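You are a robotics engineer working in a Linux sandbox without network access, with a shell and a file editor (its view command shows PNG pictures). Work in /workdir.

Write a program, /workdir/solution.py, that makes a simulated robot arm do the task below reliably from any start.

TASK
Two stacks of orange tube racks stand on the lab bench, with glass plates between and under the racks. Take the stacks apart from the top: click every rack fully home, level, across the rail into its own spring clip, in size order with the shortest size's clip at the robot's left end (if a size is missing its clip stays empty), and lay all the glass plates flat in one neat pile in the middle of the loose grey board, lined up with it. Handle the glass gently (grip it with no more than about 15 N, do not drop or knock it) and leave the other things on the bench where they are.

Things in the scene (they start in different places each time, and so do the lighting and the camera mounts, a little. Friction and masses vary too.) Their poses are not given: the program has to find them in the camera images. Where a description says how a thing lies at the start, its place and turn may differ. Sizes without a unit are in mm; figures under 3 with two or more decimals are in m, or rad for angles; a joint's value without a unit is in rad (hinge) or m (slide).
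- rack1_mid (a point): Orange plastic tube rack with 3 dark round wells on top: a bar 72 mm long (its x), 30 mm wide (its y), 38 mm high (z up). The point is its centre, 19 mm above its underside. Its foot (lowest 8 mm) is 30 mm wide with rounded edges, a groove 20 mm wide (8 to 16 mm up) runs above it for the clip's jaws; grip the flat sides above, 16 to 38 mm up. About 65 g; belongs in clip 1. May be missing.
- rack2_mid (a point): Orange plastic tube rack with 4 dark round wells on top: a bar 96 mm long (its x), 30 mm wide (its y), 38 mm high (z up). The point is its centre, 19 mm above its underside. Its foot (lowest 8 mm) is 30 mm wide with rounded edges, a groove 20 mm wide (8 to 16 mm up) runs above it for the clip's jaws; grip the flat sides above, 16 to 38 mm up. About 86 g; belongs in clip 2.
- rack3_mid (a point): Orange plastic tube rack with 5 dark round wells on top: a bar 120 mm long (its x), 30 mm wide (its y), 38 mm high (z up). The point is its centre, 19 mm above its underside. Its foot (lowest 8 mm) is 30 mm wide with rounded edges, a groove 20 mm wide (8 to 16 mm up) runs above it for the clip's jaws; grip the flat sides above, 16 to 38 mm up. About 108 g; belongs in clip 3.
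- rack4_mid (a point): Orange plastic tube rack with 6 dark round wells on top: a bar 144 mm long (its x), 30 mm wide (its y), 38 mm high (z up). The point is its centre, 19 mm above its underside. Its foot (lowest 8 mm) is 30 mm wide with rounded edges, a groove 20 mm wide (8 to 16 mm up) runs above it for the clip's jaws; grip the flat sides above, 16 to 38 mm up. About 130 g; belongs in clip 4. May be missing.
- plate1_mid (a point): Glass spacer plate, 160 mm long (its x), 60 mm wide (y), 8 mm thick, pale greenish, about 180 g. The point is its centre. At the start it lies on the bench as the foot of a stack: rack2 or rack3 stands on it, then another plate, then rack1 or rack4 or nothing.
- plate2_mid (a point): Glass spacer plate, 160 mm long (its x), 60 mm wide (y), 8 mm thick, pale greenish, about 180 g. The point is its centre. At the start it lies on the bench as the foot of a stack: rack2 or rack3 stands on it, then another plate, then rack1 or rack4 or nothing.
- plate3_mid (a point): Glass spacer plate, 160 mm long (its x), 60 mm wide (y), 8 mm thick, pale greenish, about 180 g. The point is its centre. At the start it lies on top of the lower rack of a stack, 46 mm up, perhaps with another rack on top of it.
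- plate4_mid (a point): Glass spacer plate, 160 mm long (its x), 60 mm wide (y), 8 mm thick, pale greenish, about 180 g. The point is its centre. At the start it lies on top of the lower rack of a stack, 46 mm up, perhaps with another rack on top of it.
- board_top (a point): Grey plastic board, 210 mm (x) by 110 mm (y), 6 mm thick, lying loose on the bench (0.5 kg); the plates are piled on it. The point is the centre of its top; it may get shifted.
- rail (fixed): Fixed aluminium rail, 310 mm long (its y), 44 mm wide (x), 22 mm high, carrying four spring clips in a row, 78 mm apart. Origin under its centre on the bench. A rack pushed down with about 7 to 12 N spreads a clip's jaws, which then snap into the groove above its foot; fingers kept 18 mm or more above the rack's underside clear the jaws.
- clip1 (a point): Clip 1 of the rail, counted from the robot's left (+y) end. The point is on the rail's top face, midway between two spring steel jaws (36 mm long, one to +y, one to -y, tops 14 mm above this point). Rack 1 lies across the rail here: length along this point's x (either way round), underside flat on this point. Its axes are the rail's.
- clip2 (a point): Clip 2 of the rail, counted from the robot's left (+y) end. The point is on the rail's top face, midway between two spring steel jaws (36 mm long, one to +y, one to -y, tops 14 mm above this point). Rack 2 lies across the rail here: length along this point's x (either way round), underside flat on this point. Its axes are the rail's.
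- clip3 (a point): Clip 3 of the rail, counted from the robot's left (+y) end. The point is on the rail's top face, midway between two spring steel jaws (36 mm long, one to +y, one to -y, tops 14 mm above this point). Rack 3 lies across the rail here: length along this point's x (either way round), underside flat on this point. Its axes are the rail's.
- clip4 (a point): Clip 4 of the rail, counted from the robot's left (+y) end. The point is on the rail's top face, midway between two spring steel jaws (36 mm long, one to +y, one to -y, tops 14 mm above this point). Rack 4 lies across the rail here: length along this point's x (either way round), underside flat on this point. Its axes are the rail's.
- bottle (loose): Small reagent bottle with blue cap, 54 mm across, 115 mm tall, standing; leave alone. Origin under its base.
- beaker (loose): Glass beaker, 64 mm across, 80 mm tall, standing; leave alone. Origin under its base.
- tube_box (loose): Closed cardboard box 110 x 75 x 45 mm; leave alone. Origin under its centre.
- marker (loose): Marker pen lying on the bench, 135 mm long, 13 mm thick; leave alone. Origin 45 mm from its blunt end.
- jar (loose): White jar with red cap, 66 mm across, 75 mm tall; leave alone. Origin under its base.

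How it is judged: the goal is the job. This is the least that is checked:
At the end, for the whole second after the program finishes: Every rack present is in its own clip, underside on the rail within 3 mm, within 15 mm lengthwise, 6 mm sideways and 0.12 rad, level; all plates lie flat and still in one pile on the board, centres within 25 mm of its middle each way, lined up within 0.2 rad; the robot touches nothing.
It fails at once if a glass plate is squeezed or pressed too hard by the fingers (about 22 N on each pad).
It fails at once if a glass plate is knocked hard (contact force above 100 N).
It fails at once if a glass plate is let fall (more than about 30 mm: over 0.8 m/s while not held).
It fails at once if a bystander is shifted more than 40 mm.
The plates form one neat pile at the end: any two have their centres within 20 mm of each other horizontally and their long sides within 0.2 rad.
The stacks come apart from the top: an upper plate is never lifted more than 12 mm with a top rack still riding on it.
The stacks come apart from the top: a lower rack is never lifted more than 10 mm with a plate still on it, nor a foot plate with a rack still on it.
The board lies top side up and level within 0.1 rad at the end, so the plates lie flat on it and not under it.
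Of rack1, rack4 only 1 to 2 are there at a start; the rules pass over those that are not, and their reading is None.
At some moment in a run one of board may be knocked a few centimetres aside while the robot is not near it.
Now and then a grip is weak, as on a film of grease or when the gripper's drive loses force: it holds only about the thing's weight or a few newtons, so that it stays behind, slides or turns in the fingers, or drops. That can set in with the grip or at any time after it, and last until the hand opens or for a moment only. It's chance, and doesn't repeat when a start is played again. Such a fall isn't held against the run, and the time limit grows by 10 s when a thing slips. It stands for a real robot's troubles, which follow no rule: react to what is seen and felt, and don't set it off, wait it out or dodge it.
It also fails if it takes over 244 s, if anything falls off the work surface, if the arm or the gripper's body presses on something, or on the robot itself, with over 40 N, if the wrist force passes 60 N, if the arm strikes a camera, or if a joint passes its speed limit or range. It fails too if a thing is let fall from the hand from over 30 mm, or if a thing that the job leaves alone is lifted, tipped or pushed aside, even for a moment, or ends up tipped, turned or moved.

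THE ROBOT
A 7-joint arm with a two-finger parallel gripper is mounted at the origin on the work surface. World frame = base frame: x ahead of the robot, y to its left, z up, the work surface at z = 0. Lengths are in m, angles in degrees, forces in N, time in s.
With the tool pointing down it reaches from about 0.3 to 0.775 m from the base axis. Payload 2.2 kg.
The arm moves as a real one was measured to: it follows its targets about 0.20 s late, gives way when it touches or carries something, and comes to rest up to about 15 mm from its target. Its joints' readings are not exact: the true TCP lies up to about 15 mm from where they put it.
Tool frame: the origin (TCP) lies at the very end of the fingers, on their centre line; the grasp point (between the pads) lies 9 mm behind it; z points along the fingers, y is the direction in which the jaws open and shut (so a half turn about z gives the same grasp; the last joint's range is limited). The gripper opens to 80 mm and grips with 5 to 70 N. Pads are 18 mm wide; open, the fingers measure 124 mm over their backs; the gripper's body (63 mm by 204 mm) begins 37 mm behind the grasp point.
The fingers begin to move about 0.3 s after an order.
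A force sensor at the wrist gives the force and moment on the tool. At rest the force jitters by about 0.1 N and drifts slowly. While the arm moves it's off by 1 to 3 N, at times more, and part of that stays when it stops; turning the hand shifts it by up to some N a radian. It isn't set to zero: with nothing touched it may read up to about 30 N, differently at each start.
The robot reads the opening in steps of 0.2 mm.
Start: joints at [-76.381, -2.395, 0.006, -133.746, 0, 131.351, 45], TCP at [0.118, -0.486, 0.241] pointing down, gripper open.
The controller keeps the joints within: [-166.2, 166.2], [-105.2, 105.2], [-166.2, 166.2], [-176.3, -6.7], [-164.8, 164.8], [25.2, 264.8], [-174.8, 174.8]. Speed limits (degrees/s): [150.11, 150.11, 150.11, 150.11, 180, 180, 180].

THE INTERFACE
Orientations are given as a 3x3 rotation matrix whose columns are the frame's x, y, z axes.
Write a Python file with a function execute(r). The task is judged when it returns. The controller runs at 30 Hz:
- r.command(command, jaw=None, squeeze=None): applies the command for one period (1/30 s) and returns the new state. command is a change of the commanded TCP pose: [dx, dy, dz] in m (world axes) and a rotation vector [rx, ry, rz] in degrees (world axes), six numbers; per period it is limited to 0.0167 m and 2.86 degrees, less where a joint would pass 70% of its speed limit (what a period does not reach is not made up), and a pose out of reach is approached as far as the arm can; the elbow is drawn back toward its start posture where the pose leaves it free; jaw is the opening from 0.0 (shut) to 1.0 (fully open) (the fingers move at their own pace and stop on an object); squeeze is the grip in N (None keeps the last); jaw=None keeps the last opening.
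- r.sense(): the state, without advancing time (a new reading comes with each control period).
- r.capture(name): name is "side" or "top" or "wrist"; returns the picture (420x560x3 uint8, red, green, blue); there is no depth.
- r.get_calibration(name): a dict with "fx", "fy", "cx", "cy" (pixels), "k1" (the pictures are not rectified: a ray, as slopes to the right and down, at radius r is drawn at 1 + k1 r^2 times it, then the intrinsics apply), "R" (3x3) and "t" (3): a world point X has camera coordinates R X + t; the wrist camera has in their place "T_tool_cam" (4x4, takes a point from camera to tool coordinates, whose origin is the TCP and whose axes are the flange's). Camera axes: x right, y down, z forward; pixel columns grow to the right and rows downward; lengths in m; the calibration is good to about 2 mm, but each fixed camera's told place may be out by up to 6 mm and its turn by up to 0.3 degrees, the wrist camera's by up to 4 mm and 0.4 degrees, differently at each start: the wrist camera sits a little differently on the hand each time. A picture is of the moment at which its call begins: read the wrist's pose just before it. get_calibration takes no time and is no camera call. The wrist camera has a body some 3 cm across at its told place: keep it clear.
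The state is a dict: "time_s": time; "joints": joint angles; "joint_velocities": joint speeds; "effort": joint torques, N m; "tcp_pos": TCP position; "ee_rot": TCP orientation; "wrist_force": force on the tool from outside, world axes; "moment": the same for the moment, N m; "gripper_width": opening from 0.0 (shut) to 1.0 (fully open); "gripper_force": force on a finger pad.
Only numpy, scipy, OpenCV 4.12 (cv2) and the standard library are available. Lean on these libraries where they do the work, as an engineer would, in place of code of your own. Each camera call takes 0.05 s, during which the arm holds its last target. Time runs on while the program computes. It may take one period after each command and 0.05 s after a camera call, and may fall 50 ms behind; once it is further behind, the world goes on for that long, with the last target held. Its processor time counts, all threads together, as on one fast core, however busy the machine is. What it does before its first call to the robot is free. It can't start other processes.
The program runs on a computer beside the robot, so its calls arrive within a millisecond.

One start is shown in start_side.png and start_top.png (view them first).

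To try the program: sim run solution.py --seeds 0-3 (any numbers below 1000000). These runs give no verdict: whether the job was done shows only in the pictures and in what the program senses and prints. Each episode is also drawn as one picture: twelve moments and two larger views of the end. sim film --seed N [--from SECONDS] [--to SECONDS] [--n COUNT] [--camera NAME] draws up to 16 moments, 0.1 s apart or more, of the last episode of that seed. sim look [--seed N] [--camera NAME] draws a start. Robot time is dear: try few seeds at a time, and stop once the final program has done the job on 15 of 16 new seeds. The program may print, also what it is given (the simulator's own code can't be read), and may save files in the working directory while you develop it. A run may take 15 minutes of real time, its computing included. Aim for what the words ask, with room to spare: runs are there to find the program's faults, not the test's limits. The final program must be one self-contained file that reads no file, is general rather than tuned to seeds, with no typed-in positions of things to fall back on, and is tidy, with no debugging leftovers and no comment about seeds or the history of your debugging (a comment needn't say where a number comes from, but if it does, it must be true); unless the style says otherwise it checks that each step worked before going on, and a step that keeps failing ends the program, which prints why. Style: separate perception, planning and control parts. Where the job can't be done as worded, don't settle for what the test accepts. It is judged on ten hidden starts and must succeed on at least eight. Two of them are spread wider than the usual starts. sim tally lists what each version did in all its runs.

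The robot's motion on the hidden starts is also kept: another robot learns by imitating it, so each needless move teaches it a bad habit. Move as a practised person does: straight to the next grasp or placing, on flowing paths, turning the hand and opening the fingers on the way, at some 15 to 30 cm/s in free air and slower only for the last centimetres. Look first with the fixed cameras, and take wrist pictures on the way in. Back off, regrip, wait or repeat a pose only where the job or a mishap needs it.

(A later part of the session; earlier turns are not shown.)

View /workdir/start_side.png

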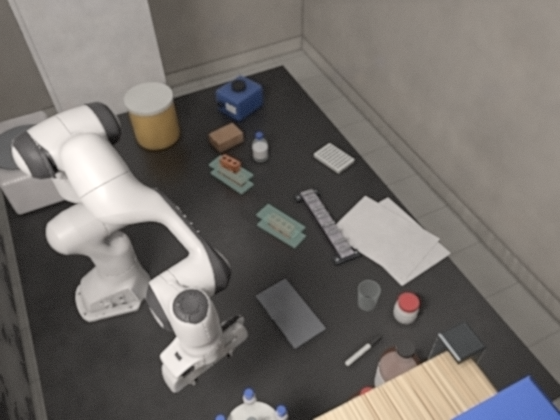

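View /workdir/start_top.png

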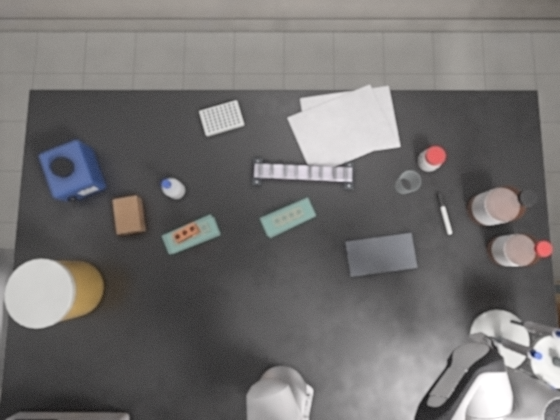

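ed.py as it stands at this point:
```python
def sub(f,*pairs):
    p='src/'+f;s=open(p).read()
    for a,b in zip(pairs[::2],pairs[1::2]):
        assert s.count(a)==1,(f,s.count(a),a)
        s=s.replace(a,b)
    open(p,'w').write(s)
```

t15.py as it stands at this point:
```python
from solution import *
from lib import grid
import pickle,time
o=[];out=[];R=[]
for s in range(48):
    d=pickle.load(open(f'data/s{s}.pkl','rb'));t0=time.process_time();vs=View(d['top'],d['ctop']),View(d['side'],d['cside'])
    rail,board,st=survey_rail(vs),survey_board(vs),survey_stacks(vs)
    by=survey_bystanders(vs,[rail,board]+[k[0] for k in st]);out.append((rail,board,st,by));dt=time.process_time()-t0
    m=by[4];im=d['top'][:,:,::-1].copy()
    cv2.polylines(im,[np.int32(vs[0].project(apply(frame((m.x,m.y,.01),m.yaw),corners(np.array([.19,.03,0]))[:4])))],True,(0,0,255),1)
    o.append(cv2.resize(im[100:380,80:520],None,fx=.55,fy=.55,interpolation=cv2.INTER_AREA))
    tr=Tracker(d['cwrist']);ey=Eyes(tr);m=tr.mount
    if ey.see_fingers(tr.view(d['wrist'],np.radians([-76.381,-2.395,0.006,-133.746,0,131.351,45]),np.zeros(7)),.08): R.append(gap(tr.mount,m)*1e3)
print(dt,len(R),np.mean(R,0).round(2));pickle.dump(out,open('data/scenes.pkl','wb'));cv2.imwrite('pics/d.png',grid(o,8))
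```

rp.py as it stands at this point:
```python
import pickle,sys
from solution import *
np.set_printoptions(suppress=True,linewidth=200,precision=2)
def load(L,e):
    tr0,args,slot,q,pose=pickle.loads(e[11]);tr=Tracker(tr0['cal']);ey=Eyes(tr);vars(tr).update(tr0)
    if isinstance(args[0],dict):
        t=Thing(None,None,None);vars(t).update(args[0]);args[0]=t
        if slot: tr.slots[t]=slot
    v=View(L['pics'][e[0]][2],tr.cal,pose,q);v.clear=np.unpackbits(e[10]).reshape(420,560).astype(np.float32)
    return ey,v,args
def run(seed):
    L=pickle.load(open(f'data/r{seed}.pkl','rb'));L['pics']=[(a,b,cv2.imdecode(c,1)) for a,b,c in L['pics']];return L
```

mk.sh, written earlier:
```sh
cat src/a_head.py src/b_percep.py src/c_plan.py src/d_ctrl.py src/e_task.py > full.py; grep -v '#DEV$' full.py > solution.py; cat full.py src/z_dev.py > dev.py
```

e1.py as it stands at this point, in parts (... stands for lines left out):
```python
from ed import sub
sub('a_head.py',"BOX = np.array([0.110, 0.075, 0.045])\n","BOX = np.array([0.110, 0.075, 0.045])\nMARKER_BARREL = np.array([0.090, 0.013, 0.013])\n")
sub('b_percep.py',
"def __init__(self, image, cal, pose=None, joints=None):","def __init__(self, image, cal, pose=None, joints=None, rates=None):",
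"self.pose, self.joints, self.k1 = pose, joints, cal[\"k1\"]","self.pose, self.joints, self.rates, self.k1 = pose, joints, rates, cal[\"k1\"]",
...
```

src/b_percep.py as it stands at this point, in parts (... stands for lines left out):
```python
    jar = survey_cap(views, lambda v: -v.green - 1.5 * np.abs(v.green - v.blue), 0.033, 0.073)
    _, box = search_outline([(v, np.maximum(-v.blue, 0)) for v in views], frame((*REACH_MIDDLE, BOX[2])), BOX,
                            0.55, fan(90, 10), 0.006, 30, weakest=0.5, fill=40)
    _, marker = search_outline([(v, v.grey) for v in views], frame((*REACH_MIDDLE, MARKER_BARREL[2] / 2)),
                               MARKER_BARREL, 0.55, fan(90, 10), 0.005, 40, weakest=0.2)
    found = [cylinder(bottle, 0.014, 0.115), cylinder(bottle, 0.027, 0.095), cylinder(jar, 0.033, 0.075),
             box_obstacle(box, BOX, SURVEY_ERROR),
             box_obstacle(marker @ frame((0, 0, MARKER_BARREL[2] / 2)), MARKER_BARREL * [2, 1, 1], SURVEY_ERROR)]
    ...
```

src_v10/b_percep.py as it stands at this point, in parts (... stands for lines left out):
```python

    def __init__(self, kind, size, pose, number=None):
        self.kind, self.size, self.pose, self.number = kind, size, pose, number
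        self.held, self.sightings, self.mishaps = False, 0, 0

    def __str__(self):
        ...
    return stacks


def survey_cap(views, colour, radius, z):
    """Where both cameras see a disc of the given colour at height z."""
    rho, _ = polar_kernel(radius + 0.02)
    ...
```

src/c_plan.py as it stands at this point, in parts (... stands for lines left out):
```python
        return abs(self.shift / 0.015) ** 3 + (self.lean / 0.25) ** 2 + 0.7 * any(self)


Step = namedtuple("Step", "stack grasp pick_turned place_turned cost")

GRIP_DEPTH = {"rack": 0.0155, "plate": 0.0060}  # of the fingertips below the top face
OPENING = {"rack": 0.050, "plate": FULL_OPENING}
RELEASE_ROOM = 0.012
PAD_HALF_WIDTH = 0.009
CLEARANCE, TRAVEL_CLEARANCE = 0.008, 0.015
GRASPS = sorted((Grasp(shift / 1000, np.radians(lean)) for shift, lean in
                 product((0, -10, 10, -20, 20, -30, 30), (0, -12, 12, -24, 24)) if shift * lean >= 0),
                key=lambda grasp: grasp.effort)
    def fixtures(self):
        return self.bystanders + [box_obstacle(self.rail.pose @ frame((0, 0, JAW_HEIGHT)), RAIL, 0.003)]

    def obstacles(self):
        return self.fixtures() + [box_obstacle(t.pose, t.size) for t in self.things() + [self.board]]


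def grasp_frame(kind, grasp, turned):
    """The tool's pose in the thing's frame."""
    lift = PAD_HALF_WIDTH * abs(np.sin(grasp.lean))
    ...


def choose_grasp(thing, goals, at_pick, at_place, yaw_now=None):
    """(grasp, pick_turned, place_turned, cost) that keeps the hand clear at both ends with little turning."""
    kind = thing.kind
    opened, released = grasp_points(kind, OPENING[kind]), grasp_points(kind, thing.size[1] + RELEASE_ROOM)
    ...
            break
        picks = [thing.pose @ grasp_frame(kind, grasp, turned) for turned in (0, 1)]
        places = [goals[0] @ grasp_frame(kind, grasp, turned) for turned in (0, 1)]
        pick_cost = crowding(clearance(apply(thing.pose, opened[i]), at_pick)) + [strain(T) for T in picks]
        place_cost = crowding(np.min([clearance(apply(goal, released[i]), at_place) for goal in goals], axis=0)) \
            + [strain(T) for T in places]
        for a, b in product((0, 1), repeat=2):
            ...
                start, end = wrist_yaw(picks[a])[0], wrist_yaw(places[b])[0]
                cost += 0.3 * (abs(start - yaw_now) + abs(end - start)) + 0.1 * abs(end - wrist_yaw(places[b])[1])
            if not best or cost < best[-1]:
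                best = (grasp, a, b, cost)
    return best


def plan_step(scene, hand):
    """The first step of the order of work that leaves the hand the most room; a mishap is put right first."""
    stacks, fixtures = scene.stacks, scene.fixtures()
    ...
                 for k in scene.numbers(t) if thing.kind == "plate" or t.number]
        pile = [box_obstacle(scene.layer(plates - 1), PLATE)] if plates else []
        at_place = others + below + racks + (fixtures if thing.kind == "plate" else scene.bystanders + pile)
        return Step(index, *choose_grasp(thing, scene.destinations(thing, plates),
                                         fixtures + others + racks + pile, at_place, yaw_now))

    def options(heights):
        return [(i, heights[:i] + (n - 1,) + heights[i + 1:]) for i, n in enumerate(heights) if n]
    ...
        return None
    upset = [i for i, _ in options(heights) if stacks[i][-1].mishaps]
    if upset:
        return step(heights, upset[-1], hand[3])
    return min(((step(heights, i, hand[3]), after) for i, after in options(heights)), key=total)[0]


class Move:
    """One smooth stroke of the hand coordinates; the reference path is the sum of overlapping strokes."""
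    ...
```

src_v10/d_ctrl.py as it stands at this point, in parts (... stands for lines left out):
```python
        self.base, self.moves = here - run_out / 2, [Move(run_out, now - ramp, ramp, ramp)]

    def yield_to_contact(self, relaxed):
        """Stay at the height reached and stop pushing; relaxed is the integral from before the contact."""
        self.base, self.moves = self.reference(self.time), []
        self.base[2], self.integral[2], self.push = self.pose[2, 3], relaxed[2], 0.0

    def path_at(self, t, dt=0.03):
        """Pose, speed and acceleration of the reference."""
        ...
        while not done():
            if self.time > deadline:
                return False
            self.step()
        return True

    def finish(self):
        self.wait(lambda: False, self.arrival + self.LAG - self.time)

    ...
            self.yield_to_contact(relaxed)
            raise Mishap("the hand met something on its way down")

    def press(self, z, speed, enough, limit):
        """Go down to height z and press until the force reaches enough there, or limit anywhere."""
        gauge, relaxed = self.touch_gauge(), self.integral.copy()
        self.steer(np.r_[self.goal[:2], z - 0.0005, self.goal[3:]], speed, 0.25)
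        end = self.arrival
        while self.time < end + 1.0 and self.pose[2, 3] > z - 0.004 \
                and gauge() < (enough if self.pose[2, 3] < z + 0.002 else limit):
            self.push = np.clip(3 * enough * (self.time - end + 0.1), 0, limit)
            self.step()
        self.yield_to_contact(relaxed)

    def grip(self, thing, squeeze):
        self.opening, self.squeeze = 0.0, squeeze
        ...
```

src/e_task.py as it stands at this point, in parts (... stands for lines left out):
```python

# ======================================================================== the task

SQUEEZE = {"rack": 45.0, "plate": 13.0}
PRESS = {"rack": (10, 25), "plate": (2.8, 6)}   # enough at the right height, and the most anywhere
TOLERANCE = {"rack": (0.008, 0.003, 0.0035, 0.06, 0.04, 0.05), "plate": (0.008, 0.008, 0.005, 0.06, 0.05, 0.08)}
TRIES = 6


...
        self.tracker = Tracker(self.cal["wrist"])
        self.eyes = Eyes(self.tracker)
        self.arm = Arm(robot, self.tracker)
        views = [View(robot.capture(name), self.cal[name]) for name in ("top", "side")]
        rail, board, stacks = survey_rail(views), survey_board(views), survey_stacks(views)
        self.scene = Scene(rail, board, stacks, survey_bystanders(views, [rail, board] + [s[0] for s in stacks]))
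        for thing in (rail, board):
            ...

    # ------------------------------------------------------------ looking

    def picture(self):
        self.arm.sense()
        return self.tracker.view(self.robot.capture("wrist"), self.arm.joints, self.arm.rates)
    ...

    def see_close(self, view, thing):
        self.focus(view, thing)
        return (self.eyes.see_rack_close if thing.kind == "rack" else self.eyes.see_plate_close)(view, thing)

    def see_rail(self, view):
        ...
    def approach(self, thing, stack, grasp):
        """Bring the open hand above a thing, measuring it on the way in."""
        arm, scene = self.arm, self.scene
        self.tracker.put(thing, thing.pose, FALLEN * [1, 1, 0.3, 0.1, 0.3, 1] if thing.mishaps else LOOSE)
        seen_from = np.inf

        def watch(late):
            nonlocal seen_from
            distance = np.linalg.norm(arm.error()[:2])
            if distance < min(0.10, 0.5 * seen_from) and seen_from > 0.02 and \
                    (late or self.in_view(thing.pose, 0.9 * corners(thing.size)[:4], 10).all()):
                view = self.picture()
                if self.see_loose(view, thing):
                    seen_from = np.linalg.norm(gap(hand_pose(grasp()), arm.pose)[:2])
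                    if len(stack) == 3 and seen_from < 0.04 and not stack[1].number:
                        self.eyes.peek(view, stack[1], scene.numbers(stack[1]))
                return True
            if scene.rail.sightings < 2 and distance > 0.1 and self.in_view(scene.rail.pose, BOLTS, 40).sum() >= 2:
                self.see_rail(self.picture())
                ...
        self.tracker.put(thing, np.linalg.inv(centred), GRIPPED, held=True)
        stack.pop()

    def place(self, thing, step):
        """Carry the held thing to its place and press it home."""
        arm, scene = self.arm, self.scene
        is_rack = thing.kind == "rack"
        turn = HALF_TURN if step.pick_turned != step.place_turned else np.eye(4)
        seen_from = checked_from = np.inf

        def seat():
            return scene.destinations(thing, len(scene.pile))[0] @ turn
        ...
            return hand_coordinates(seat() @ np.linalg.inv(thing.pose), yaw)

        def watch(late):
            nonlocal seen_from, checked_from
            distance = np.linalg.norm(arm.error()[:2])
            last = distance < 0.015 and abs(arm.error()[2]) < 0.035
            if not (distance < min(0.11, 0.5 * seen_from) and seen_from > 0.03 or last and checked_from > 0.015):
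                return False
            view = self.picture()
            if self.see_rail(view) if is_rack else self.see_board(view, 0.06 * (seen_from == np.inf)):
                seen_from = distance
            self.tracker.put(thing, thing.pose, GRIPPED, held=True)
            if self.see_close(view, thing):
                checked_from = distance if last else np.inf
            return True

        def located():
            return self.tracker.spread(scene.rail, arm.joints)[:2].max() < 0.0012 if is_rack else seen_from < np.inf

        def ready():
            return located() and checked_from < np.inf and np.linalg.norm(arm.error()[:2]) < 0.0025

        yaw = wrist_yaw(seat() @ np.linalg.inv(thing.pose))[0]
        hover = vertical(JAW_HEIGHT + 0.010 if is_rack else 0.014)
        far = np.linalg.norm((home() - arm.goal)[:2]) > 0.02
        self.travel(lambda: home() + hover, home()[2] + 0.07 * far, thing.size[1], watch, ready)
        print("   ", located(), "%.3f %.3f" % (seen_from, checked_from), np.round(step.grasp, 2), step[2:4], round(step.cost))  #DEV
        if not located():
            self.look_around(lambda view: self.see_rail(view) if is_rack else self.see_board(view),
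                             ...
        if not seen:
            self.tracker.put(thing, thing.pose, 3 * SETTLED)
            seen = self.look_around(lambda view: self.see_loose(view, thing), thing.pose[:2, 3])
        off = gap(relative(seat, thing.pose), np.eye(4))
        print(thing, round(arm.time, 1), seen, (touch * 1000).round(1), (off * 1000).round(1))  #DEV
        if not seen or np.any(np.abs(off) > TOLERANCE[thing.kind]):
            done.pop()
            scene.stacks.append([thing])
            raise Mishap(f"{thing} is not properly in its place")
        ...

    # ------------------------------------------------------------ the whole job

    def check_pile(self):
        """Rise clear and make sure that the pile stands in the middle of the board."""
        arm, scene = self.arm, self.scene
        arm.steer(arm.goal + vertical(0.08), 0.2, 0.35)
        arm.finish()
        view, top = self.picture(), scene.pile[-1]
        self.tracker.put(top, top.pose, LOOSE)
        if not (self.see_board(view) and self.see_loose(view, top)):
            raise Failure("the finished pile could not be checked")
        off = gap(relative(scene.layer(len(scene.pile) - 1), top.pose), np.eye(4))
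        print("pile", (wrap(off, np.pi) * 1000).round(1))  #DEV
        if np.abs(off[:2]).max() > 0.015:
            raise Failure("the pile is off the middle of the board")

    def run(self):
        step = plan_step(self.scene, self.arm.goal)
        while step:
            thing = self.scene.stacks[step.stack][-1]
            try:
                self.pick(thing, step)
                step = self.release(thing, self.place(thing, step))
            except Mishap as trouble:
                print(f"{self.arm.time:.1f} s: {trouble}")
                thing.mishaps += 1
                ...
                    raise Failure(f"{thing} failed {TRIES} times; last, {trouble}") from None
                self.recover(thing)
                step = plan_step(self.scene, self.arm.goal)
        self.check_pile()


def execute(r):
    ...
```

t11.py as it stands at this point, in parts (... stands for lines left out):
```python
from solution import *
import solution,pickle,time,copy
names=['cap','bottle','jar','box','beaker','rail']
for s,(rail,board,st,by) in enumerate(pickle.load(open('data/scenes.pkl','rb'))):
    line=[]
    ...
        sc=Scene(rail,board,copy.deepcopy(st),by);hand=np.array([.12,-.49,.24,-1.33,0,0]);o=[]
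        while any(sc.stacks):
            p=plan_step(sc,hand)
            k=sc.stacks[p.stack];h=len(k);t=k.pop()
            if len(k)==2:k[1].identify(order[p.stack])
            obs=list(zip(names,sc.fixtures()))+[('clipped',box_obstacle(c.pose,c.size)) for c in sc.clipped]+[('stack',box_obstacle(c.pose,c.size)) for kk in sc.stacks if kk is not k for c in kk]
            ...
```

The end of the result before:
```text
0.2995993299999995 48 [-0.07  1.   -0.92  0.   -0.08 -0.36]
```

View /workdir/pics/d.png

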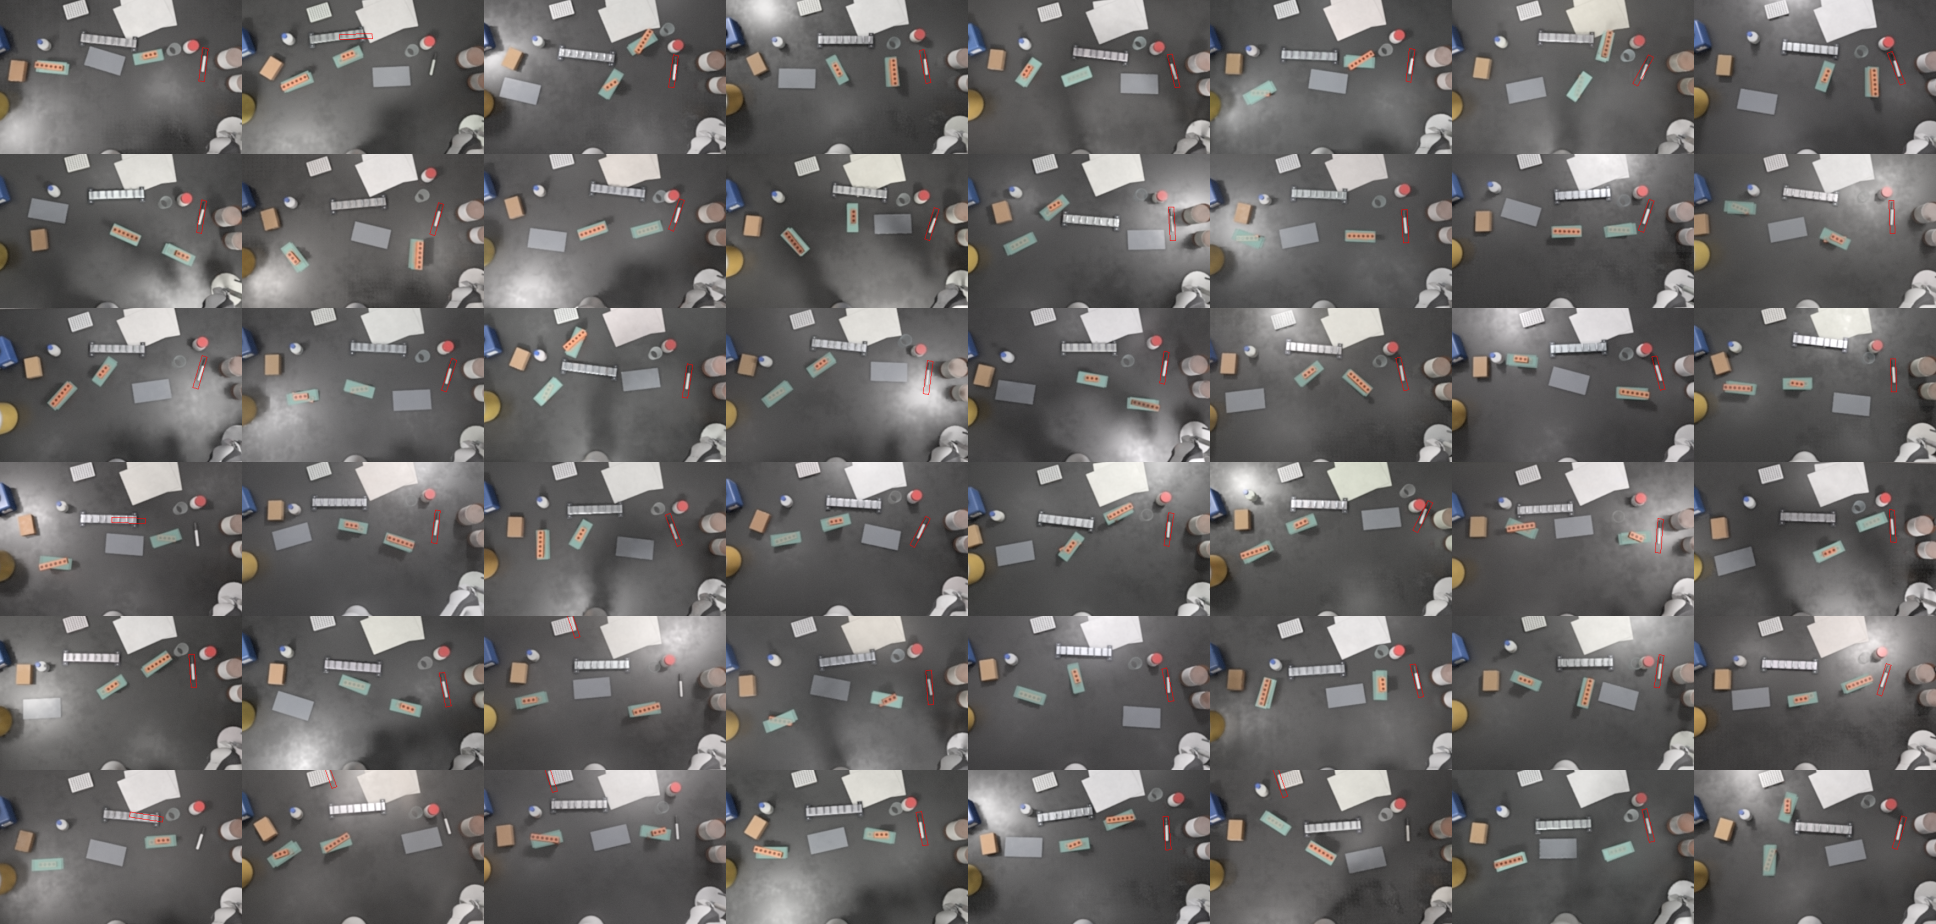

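```bash
cd /workdir && cat > e2.py <<'E'
from ed import sub
sub('b_percep.py',
"""    _, marker = search_outline([(v, v.grey) for v in views], frame((*REACH_MIDDLE, MARKER_BARREL[2] / 2)),
                               MARKER_BARREL, 0.55, fan(90, 10), 0.005, 40, weakest=0.2)
""","""    ridges = [(v, cv2.morphologyEx(v.grey, cv2.MORPH_TOPHAT, np.ones((9, 9)))) for v in views]
    _, marker = search_outline(ridges, frame((*REACH_MIDDLE, MARKER_BARREL[2] / 2)), MARKER_BARREL,
                               0.55, fan(90, 6), 0.005, 40, fill=60)
""",
"""def survey_cap(""",'''def survey_sees(view, rack):
    """Whether a fixed camera shows a rack where it is believed to be."""
    score, pose = search_outline([(view, -view.green)], rack.pose, rack.size, 0.012, fan(4, 2), 0.002, 30, weakest=0.5)
    return score > 0.35


def survey_cap(''')
sub('c_plan.py',
'''Step = namedtuple("Step", "stack grasp pick_turned place_turned cost")
''','''# room is the hand's clearance at the grasp; a step with a slide only draws a plate that far along the bench.
Step = namedtuple("Step", "stack grasp pick_turned place_turned room cost slide", defaults=[None])
''',
"CLEARANCE, TRAVEL_CLEARANCE = 0.008, 0.015\n","CLEARANCE, LEAST_CLEARANCE, TRAVEL_CLEARANCE = 0.008, 0.0045, 0.015\nSLIDE_COST = 16\n",
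'"plate": 0.0060}','"plate": 0.0057}',
'"""(grasp, pick_turned, place_turned, cost) that keeps','"""(grasp, pick_turned, place_turned, room, cost) that keeps',
"""        pick_cost = crowding(clearance(apply(thing.pose, opened[i]), at_pick)) + [strain(T) for T in picks]
""","""        room = clearance(apply(thing.pose, opened[i]), at_pick)
        pick_cost = crowding(room) + [strain(T) for T in picks]
""",
"best = (grasp, a, b, cost)","best = (grasp, a, b, room[a], cost)",
"""def plan_step(scene, hand):""",'''def hemmed_in(thing, step):
    """Whether a thing is a plate on the bench that leaves the hand too little room for a balanced grasp."""
    return thing.kind == "plate" and thing.pose[2, 3] < 1.5 * PLATE[2] and step.room < LEAST_CLEARANCE


def plan_slide(scene, step, yaw_now):
    """A step that takes a hemmed-in plate by one end and draws it clear; the given step if there is none."""
    plate = scene.stacks[step.stack][-1]
    obstacles = scene.obstacles(but=plate)
    hand = hand_points(OPENING["plate"])
    shifts = np.array([d * np.array([np.cos(a), np.sin(a), 0])
                       for d in (0.03, 0.05, 0.07, 0.1) for a in np.arange(12) * np.pi / 6])

    def room_on_the_way(points):
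        return clearance(points + shifts[:, None, None] * np.linspace(0.2, 1, 5)[:, None, None], obstacles).min(axis=1)

    def grasp_cost(choice):
        tool = plate.pose @ grasp_frame("plate", *choice)
        return (crowding(clearance(apply(tool, hand), obstacles)) + strain(tool) + abs(choice[0].lean)
                + 0.3 * abs(wrist_yaw(tool)[0] - yaw_now))

    ends = [Grasp(end * 0.065, end * np.radians(lean)) for end in (-1, 1) for lean in (0, 12, 24)]
    middles = apply(plate.pose, grasp_points("plate", OPENING["plate"])[0])
    afterwards = clearance(middles + shifts[:, None, None], obstacles).max(axis=1)
    for_plate = room_on_the_way(apply(plate.pose, underside(PLATE)))
    for grasp, turned in sorted(product(ends, (0, 1)), key=grasp_cost)[:4]:
        tool = plate.pose @ grasp_frame("plate", grasp, turned)
        room = np.min([afterwards, for_plate, room_on_the_way(apply(tool, hand))], axis=0)
        room = np.minimum(room, clearance(apply(tool, hand), obstacles))
        cost = crowding(room) + [strain(frame(d) @ tool) + 10 * np.linalg.norm(d) for d in shifts]
        i = cost.argmin()
        if room[i] > LEAST_CLEARANCE and cost[i] < SLIDE_COST:
            return Step(step.stack, grasp, turned, turned, room[i], SLIDE_COST, shifts[i])
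    return step


def plan_step(scene, hand):''',
"""    def obstacles(self):
        return self.fixtures() + [box_obstacle(t.pose, t.size) for t in self.things() + [self.board]]
""","""    def obstacles(self, but=None):
        return self.fixtures() + [box_obstacle(t.pose, t.size) for t in self.things() + [self.board] if t is not but]
""",
"""        return Step(index, *choose_grasp(thing, scene.destinations(thing, plates),
                                         fixtures + others + racks + pile, at_place, yaw_now))
""","""        best = Step(index, *choose_grasp(thing, scene.destinations(thing, plates),
                                         fixtures + others + racks + pile, at_place, yaw_now))
        return best._replace(cost=SLIDE_COST) if hemmed_in(thing, best) else best
""",
"""    if upset:
        return step(heights, upset[-1], hand[3])
    return min(((step(heights, i, hand[3]), after) for i, after in options(heights)), key=total)[0]
""","""    if upset:
        first = step(heights, upset[-1], hand[3])
    else:
        first = min(((step(heights, i, hand[3]), after) for i, after in options(heights)), key=total)[0]
    return plan_slide(scene, first, hand[3]) if hemmed_in(stacks[first.stack][-1], first) else first
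""")
sub('d_ctrl.py',
'''        """Stay at the height reached and stop pushing; relaxed is the integral from before the contact."""
        self.base, self.moves = self.reference(self.time), []
        self.base[2], self.integral[2], self.push = self.pose[2, 3], relaxed[2], 0.0
''','''        """Stay at the place reached and stop pushing; relaxed is the integral from before the contact."""
        self.base, self.moves = self.reference(self.time), []
        self.base[:3], self.integral[:3], self.push = self.pose[:3, 3], relaxed[:3], 0.0
''',
'''    def press(self, z, speed, enough, limit):
        """Go down to height z and press until the force reaches enough there, or limit anywhere."""
''','''    def press(self, z, speed, enough, limit):
        """Go down to height z and press until the force reaches enough there, or limit anywhere.

        Once there is contact, the hand gives way sideways.
        """
''',
"""            self.step()
        self.yield_to_contact(relaxed)

    def grip""","""            if gauge() < 2:
                relaxed[:2] = self.integral[:2]
            self.integral[:2] = relaxed[:2]
            self.step()
        self.yield_to_contact(relaxed)

    def grip""")
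sub('e_task.py',
'"plate": 13.0}','"plate": 12.5}','"plate": (2.8, 6)}','"plate": (2.8, 5)}',
"""        views = [View(robot.capture(name), self.cal[name]) for name in ("top", "side")]
""","""        views = self.fixed_views()
""",
"""    def picture(self):""","""    def fixed_views(self):
        return [View(self.robot.capture(name), self.cal[name]) for name in ("top", "side")]

    def picture(self):""",
"""        self.tracker.put(thing, thing.pose, FALLEN * [1, 1, 0.3, 0.1, 0.3, 1] if thing.mishaps else LOOSE)
        seen_from = np.inf
""","""        self.tracker.put(thing, thing.pose, FALLEN * [1, 1, 0.3, 0.1, 0.3, 1] if thing.mishaps else LOOSE)
        seen_from = np.inf

        def look_beneath(view):
            below = stack[-2]
            if len(stack) == 3 and not below.number:
                self.eyes.peek(view, below, scene.numbers(below))
            elif len(stack) == 2:
                self.tracker.put(below, below.pose, LOOSE)
                self.see_loose(view, below)
""",
"""                    if len(stack) == 3 and seen_from < 0.04 and not stack[1].number:
                        self.eyes.peek(view, stack[1], scene.numbers(stack[1]))
""","""                    if seen_from < 0.04 and len(stack) > 1:
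                        look_beneath(view)
                if self.eyes.fingers.sightings < 12 and abs(arm.width - OPENING[thing.kind]) < 0.0005:
                    view.hide([])
                    self.eyes.see_fingers(view, arm.width)
""",
"""    def place(self, thing, step):""",'''    def slide(self, plate, step):
        """Draw the held plate along the bench and let go; returns the next step."""
        arm = self.arm
        arm.steer(arm.goal + np.r_[step.slide, 0, 0, 0], 0.1, 0.4)
        arm.finish()
        opened = arm.open(FULL_OPENING)
        self.tracker.put(plate, arm.pose @ plate.pose, SETTLED)
        self.scene.stacks[step.stack].append(plate)
        arm.wait(opened, 1.0)
        if not self.see_close(self.picture(), plate):
            raise Mishap("the plate did not come along")
        plate.slides += 1
        if plate.slides == TRIES:
            raise Failure("a plate could not be drawn clear")
        return plan_step(self.scene, arm.goal)

    def place(self, thing, step):''',
"""        seen_from = checked_from = np.inf
""","""        seen_from, checks_left = np.inf, 2
""","nonlocal seen_from, checked_from","nonlocal seen_from, checks_left",
"or last and checked_from > 0.015):","or last and checks_left):",
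"""            if self.see_close(view, thing):
                checked_from = distance if last else np.inf
            return True
""","""            in_hand = self.see_close(view, thing)
            if last:
                checks_left = 0 if in_hand else max(checks_left - 1, 0)
            return True
""",
"located() and checked_from < np.inf and","located() and not checks_left and",
'''"%.3f %.3f" % (seen_from, checked_from), np.round(step.grasp, 2), step[2:4], round(step.cost))''','''"%.3f" % seen_from, np.round(step.grasp, 2), step[2:4], round(step.room * 1000), round(step.cost))''',
'''    def check_pile(self):
        """Rise clear and make sure that the pile stands in the middle of the board."""
        arm, scene = self.arm, self.scene
        arm.steer(arm.goal + vertical(0.08), 0.2, 0.35)
        arm.finish()
''','''    def check_racks(self):
        """Put any rack that is no longer in its clip back on the list of work."""
        scene, views = self.scene, self.fixed_views()
        for rack in list(scene.clipped):
            if not any(survey_sees(view, rack) for view in views):
                scene.clipped.remove(rack)
                self.find(rack, rack.pose[:2, 3])
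                if in_place(rack, scene.seat(rack.number)):
                    scene.clipped += scene.stacks.pop()
                else:
                    print(f"{self.arm.time:.1f} s: {rack} is no longer in its clip")

    def check_pile(self):
        """Make sure that the pile stands in the middle of the board."""
        scene = self.scene
''',
"""        off = gap(relative(scene.layer(len(scene.pile) - 1), top.pose), np.eye(4))
        print("pile", (wrap(off, np.pi) * 1000).round(1))  #DEV
        if np.abs(off[:2]).max() > 0.015:
""","""        print("pile", (misplacement(top, scene.layer(len(scene.pile) - 1)) * 1000).round(1))  #DEV
        if np.abs(misplacement(top, scene.layer(len(scene.pile) - 1))[:2]).max() > 0.015:
""",
"""        off = gap(relative(seat, thing.pose), np.eye(4))
        print(thing, round(arm.time, 1), seen, (touch * 1000).round(1), (off * 1000).round(1))  #DEV
        if not seen or np.any(np.abs(off) > TOLERANCE[thing.kind]):
""","""        print(thing, round(arm.time, 1), seen, (touch * 1000).round(1), (misplacement(thing, seat) * 1000).round(1))  #DEV
        if not (seen and in_place(thing, seat)):
""",
"""    def run(self):
        step = plan_step(self.scene, self.arm.goal)
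""","""    def work(self):
        \"\"\"Move everything that is on the list of work, then rise clear.\"\"\"
        step = plan_step(self.scene, self.arm.goal)
""",
"""                step = self.release(thing, self.place(thing, step))
""","""                step = self.release(thing, self.place(thing, step)) if step.slide is None else self.slide(thing, step)
""",
"""        self.check_pile()
""","""        self.arm.steer(self.arm.goal + vertical(0.08), 0.2, 0.35)
        self.arm.finish()

    def run(self):
        self.work()
        self.check_pile()
        for _ in range(TRIES):
            self.check_racks()
            if not any(self.scene.stacks):
                return
            self.work()
        raise Failure("the racks do not stay in their clips")
""")
sub('c_plan.py',"""def grasp_frame(kind""",'''def misplacement(thing, place):
    """A thing's shift and turn from a place, in that place's axes; it may lie either way round."""
    T = relative(place, thing.pose)
    return gap(T @ HALF_TURN if T[0, 0] < 0 else T, np.eye(4))


def in_place(thing, place):
    return np.all(np.abs(misplacement(thing, place)) < TOLERANCE[thing.kind])


def grasp_frame(kind''',"RELEASE_ROOM = ",'TOLERANCE = {"rack": (0.008, 0.003, 0.003, 0.06, 0.04, 0.05), "plate": (0.008, 0.008, 0.005, 0.06, 0.05, 0.08)}\nRELEASE_ROOM = ')
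sub('e_task.py','TOLERANCE = {"rack": (0.008, 0.003, 0.0035, 0.06, 0.04, 0.05), "plate": (0.008, 0.008, 0.005, 0.06, 0.05, 0.08)}\n','')
sub('b_percep.py',"self.held, self.sightings, self.mishaps = False, 0, 0","self.held, self.sightings, self.mishaps, self.slides = False, 0, 0, 0")
E
python3 e2.py && sh mk.sh && python3 t15.py && python3 - <<'E'
s=open('t11.py').read()
s=s.replace("'beaker','rail'","'marker','beaker','rail'").replace("            k=sc.stacks[p.stack];h","""            if p.slide is not None:
                t0=time.process_time();plan_step(sc,hand);t=sc.stacks[p.stack][-1];t.pose=frame(p.slide)@t.pose;o.append(f'SLIDE{np.round(p.grasp,3)}{np.round(p.slide*1e3)} room{p.room*1e3:.0f} {time.process_time()-t0:.2f}s');continue
            k=sc.stacks[p.stack];h""")
open('t11.py','w').write(s)
E
python3 t11.py; python3 - <<'E'
from rp import *
for s in (0,1,2,6,8,33):
    L=run(s);racks={}
    for e in L['ev']:
        if e[2]=='see_rack_close': racks[e[3]]=e[6][0]
    for n,p,z in racks.values():
        print(s,n,[round(search_outline([(v,-v.green)],p,z,.012,fan(4,2),.002,30,weakest=.5)[0],2) for v in (View(L['end_'+c],L['cal'][c]) for c in('top','side'))])
E
```

View /workdir/pics/d.png

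```text
0.33678945999999854 48 [-0.07  1.   -0.92  0.   -0.08 -0.36]
0 h1(0,-12) pick:bottle7 put:clipped7  ||  same
1   ||  h1(-30,-24)
4 h1(-10,0)  ||  same
6 h2(10,12) pick:beaker1; h1(30,12) pick:beaker-3  ||  h2(10,12) pick:beaker1; h1(-30,-12) pick:beaker-3
8 h3(20,24) put:bottle6; h3(20,24) put:bottle6; h1(20,24) put:bottle6; h1(20,24) put:bottle6  ||  same
11 h3(10,12); h3(10,12); h1(-10,-12); h1(10,12)  ||  same
12 h1(-20,-24)  ||  same
13 h1(0,-12)  ||  same
19 h1(-10,0) pick:clipped7  ||  same
25 h4(10,12)  ||  same
27 h1(20,24)  ||  same
29 h1(20,24) pick:clipped6  ||  same
30 h3(-20,-12); h1(-10,-12); h4(0,-24); h3(-10,0); h1(-10,0)  ||  h3(-20,-12); h1(10,12) pick:rail7; h4(0,-24); h3(-10,0); h1(-10,0)
31 h2(-10,-12) pick:beaker4; h1(-30,0) pick:jar6  ||  same
33   ||  SLIDE[-0.065 -0.   ][-35. -61.   0.] room8 0.04s
34 h1(0,-12) pick:box7  ||  same
35 h3(0,-12)  ||  same
37 h4(0,-24); h3(0,12)  ||  same
42 h4(20,0) put:bottle5; SLIDE[0.065 0.   ][-15.  26.   0.] room8 0.04s  ||  h4(20,0) put:bottle5; SLIDE[-0.065 -0.   ][-15.  26.   0.] room8 0.02s
44 h4(-10,-12)  ||  same
45   ||  h1(-20,-12)
0 rack 1 [0.3, 0.02]
0 rack 4 [0.27, 0.16]
0 rack 3 [0.27, 0.18]
0 rack 2 [0.09, 0.19]
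1 rack 1 [0.3, 0.11]
1 rack 4 [0.28, 0.15]
1 rack 3 [0.29, 0.13]
1 rack 2 [0.31, 0.14]
2 rack 1 [0.34, 0.0]
2 rack 4 [0.33, 0.07]
2 rack 2 [0.34, 0.01]
2 rack 3 [0.32, 0.16]
6 rack 4 [0.27, 0.17]
6 rack 3 [0.29, 0.15]
6 rack 2 [0.29, 0.18]
8 rack 1 [0.3, 0.14]
8 rack 4 [0.33, 0.18]
8 rack 2 [0.31, 0.16]
8 rack 3 [0.33, 0.16]
33 rack 1 [0.37, 0.19]
33 rack 3 [0.06, 0.04]
33 rack 2 [0.37, 0.19]
```

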